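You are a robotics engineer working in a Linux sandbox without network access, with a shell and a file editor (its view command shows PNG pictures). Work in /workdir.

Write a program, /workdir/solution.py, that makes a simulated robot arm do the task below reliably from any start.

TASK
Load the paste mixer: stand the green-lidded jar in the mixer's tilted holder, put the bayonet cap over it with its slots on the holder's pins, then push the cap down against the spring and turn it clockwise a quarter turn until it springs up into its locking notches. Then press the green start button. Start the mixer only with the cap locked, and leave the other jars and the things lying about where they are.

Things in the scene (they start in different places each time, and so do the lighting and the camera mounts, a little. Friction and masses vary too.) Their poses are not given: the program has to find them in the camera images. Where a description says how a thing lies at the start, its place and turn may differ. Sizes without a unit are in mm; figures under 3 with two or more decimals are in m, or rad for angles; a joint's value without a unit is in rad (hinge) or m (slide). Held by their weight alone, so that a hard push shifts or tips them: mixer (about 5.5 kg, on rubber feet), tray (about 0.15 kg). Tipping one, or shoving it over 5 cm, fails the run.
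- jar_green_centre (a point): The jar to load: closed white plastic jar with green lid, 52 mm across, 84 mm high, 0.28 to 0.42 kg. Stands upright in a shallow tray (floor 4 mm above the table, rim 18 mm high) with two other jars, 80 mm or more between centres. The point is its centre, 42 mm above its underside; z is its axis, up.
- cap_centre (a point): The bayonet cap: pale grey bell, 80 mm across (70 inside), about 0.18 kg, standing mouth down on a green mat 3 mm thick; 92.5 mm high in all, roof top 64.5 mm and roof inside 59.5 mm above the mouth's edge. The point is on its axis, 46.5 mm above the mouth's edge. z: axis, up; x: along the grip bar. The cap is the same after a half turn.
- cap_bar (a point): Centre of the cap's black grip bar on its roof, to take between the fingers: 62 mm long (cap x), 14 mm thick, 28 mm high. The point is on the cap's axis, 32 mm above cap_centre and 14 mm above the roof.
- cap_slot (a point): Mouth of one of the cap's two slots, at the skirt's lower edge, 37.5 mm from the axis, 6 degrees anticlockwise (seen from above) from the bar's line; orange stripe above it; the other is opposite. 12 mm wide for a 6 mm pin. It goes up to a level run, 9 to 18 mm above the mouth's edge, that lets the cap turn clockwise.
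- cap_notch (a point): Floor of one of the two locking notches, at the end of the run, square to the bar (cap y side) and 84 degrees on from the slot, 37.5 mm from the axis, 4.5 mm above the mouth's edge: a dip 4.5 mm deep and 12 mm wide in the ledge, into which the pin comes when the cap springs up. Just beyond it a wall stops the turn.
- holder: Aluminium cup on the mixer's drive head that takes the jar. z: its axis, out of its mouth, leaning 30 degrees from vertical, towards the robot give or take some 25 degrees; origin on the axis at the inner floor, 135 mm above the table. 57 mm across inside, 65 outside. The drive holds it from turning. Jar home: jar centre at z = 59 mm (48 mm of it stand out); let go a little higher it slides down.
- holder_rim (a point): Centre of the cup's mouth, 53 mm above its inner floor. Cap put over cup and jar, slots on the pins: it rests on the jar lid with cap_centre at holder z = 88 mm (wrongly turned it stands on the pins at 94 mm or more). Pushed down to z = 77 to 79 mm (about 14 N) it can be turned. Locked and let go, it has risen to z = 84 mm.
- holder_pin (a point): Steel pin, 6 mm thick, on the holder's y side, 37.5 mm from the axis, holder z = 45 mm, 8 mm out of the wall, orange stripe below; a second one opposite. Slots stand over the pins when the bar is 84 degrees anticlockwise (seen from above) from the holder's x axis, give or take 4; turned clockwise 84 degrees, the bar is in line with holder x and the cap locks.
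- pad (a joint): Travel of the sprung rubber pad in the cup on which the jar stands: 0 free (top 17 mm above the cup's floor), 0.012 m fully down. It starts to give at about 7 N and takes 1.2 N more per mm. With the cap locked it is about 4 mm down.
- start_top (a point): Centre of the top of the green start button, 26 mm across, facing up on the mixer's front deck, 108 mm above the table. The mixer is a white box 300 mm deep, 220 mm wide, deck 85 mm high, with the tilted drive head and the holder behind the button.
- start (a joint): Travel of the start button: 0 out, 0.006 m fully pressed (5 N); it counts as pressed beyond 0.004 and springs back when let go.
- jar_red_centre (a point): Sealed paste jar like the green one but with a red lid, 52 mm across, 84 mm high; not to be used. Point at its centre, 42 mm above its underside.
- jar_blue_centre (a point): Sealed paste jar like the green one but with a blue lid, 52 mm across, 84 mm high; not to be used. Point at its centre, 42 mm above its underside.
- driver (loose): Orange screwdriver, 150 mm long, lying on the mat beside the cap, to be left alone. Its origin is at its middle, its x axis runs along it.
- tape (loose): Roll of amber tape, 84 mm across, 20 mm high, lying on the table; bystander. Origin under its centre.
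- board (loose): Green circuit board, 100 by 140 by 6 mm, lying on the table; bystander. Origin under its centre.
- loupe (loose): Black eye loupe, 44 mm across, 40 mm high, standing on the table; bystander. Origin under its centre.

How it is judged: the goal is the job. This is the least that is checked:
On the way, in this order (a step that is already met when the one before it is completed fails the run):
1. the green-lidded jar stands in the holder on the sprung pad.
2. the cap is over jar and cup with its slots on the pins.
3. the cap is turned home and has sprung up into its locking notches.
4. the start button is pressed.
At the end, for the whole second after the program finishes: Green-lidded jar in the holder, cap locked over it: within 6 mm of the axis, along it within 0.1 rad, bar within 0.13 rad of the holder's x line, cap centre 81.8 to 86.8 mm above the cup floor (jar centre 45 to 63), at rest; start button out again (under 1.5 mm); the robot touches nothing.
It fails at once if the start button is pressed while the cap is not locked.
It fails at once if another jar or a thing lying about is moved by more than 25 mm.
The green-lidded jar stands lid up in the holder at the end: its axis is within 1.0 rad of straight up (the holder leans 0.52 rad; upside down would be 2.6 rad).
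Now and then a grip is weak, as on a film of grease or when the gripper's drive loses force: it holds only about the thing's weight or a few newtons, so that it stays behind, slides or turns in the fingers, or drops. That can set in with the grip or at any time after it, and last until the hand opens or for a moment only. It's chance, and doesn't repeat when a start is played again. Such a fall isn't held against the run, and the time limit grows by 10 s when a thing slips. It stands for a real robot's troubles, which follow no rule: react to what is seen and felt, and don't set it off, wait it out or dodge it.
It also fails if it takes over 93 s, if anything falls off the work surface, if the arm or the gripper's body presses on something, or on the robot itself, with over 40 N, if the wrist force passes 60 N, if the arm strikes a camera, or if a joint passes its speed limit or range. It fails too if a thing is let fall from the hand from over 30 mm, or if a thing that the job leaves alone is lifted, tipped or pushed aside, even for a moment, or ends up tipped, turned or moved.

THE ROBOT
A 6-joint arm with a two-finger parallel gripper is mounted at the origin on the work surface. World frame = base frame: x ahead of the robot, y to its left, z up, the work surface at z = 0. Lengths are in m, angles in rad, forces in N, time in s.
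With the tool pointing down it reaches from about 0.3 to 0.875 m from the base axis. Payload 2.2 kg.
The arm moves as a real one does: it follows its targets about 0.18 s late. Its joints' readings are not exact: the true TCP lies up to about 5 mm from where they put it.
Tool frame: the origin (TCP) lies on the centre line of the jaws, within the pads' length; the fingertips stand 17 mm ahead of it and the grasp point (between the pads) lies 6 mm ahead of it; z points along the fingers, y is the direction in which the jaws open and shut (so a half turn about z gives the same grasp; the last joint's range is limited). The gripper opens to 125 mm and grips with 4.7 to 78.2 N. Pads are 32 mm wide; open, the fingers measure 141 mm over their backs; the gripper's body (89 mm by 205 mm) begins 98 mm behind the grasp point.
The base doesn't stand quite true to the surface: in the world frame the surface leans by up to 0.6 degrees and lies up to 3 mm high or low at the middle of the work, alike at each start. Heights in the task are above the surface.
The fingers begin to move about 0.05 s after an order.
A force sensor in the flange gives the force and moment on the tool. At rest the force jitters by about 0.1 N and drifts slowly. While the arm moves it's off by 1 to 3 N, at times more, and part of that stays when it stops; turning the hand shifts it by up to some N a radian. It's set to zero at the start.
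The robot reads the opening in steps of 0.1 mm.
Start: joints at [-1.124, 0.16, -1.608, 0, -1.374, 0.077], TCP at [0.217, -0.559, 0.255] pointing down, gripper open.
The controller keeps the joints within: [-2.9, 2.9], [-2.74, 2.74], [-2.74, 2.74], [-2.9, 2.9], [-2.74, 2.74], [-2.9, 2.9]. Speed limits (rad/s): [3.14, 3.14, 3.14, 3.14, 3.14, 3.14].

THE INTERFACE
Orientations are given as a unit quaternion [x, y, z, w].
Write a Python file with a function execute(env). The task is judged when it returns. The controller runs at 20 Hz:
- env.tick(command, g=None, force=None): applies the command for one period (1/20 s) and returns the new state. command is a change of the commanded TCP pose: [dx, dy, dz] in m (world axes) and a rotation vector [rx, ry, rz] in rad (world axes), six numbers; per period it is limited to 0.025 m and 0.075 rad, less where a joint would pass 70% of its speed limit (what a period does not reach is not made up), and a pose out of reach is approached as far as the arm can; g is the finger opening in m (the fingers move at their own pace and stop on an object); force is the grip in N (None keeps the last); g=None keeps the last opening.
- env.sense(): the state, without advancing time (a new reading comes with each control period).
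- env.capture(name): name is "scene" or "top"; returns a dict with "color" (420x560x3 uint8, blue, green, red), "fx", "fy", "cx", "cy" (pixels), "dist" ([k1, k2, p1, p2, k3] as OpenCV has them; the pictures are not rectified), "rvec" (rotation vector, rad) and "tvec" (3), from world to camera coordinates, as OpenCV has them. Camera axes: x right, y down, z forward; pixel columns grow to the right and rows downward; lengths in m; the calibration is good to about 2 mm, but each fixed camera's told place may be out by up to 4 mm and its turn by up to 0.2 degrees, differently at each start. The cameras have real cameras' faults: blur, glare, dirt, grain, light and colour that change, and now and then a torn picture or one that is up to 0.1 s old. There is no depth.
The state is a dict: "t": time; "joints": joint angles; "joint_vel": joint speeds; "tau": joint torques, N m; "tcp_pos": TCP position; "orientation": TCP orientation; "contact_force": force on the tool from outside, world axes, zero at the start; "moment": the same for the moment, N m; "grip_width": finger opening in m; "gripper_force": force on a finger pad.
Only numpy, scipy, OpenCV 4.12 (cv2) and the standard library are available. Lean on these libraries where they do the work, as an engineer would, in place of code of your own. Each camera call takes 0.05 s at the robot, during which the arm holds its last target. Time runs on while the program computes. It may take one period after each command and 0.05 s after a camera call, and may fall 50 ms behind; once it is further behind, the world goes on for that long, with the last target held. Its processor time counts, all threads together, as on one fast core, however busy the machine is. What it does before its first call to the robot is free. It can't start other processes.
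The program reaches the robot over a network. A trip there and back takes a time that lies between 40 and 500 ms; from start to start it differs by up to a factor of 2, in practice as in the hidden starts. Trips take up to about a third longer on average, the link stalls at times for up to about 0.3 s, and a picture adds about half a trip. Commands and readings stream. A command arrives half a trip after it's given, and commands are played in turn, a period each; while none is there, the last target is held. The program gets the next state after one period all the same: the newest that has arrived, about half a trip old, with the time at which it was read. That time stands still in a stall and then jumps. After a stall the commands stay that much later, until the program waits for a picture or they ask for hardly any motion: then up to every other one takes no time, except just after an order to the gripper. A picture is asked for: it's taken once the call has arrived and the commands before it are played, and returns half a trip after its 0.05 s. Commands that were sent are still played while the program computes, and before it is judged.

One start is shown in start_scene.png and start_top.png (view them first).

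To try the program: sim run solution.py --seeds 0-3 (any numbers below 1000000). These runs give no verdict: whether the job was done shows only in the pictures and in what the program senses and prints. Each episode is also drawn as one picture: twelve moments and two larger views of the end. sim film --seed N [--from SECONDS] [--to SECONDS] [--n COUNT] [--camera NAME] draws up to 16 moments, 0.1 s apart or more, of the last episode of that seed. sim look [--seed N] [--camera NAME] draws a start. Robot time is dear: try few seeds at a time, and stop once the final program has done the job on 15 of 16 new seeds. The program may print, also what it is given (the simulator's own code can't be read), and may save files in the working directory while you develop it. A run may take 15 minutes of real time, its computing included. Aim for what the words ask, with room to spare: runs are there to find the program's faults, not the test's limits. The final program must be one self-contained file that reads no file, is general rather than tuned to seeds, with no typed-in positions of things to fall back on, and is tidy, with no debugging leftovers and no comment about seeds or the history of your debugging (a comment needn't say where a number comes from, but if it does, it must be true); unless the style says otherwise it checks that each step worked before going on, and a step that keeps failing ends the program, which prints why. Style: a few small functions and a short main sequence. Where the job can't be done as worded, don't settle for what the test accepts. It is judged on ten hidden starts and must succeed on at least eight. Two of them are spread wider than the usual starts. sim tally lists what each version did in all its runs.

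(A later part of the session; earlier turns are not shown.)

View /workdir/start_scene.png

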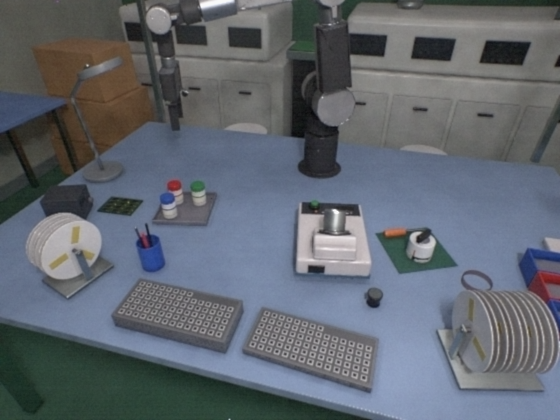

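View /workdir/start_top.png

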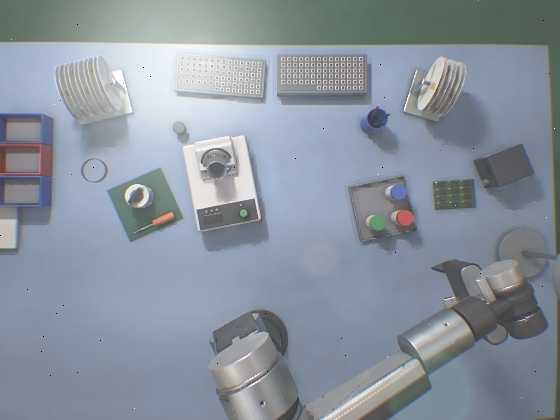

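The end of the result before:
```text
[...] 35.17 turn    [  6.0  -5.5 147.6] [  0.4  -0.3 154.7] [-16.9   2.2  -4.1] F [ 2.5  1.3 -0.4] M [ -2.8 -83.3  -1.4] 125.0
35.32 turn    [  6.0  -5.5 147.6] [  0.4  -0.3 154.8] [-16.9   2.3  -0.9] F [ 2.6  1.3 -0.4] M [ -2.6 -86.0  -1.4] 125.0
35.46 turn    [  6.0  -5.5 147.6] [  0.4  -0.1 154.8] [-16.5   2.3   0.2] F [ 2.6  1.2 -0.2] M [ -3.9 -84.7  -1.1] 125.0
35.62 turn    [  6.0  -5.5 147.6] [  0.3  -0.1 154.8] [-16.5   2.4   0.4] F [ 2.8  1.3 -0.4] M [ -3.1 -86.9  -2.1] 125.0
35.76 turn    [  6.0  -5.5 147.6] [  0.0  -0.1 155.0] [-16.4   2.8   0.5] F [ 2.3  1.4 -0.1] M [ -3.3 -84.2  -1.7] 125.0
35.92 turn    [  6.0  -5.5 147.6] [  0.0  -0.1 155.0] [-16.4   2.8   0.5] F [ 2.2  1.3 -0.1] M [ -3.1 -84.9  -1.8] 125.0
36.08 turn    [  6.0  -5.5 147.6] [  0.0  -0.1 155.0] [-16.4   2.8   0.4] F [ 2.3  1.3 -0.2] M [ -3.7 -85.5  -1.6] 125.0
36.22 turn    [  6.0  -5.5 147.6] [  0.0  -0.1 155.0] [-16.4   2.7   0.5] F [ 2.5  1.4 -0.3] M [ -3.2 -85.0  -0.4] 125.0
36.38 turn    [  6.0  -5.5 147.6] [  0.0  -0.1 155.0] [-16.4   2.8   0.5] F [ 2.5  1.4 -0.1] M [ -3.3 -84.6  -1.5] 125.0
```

View /workdir/pics/film_21_3.png

```bash
cd /workdir; python3 -c "
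import cv2,numpy as np
cv2.imwrite('pics/a.png',np.hstack([cv2.resize(cv2.imread('pics/%s.png'%n)[60:280,200:400],None,fx=4,fy=4,interpolation=cv2.INTER_CUBIC) for n in 'cd']))"; ls pics | head -40
```

View /workdir/pics/a.png

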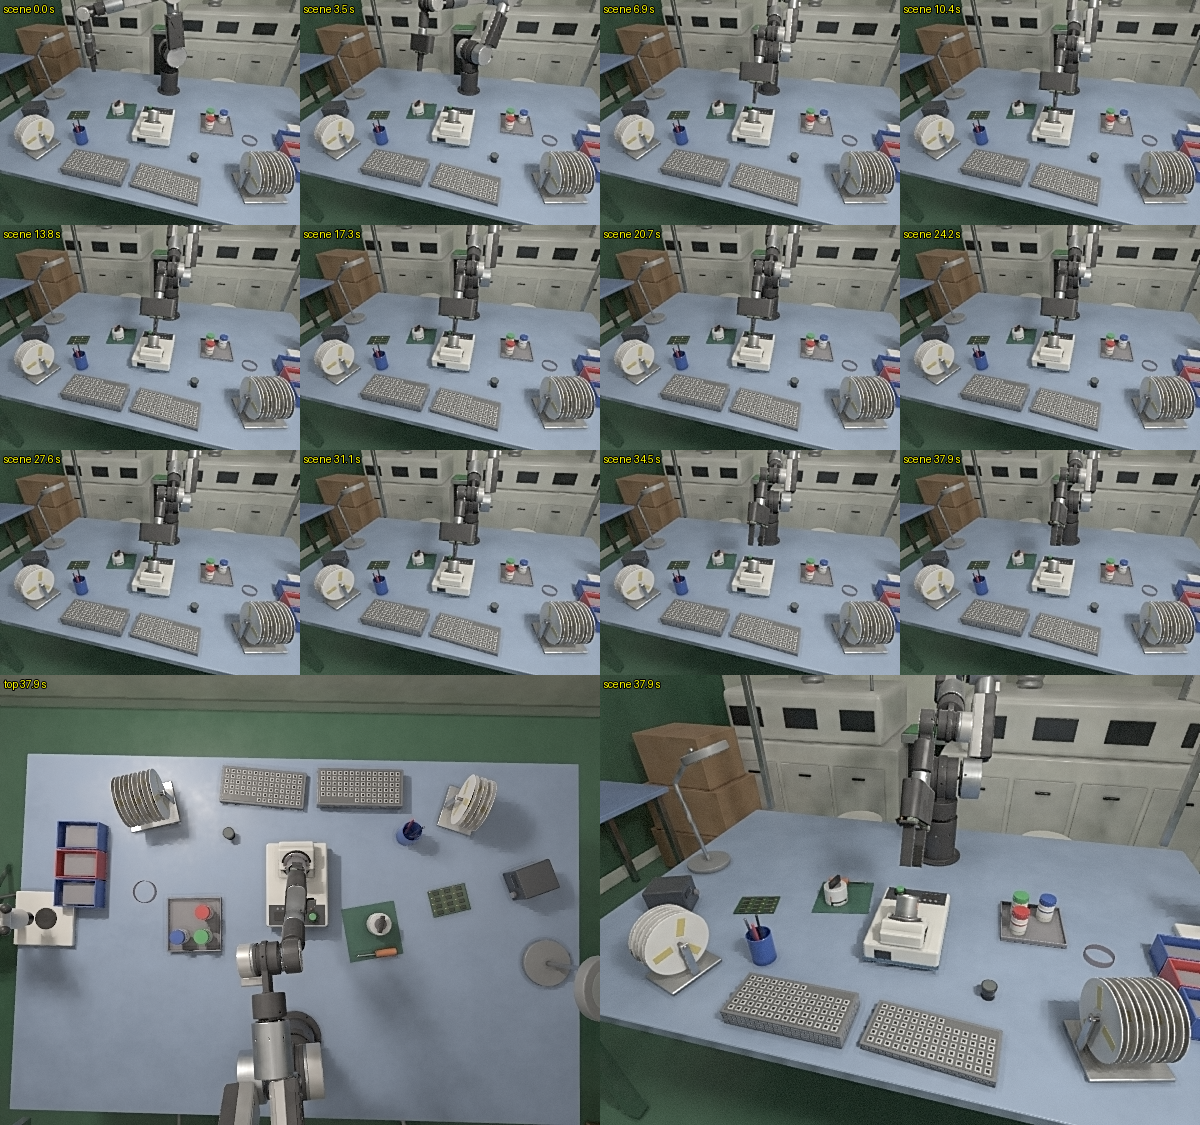

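```text
a.png
all.png
b.png
c.png
d.png
film_21_3.png
look_1.png
look_2.png
scene0.png
scene1.png
top0.png
top1.png
```

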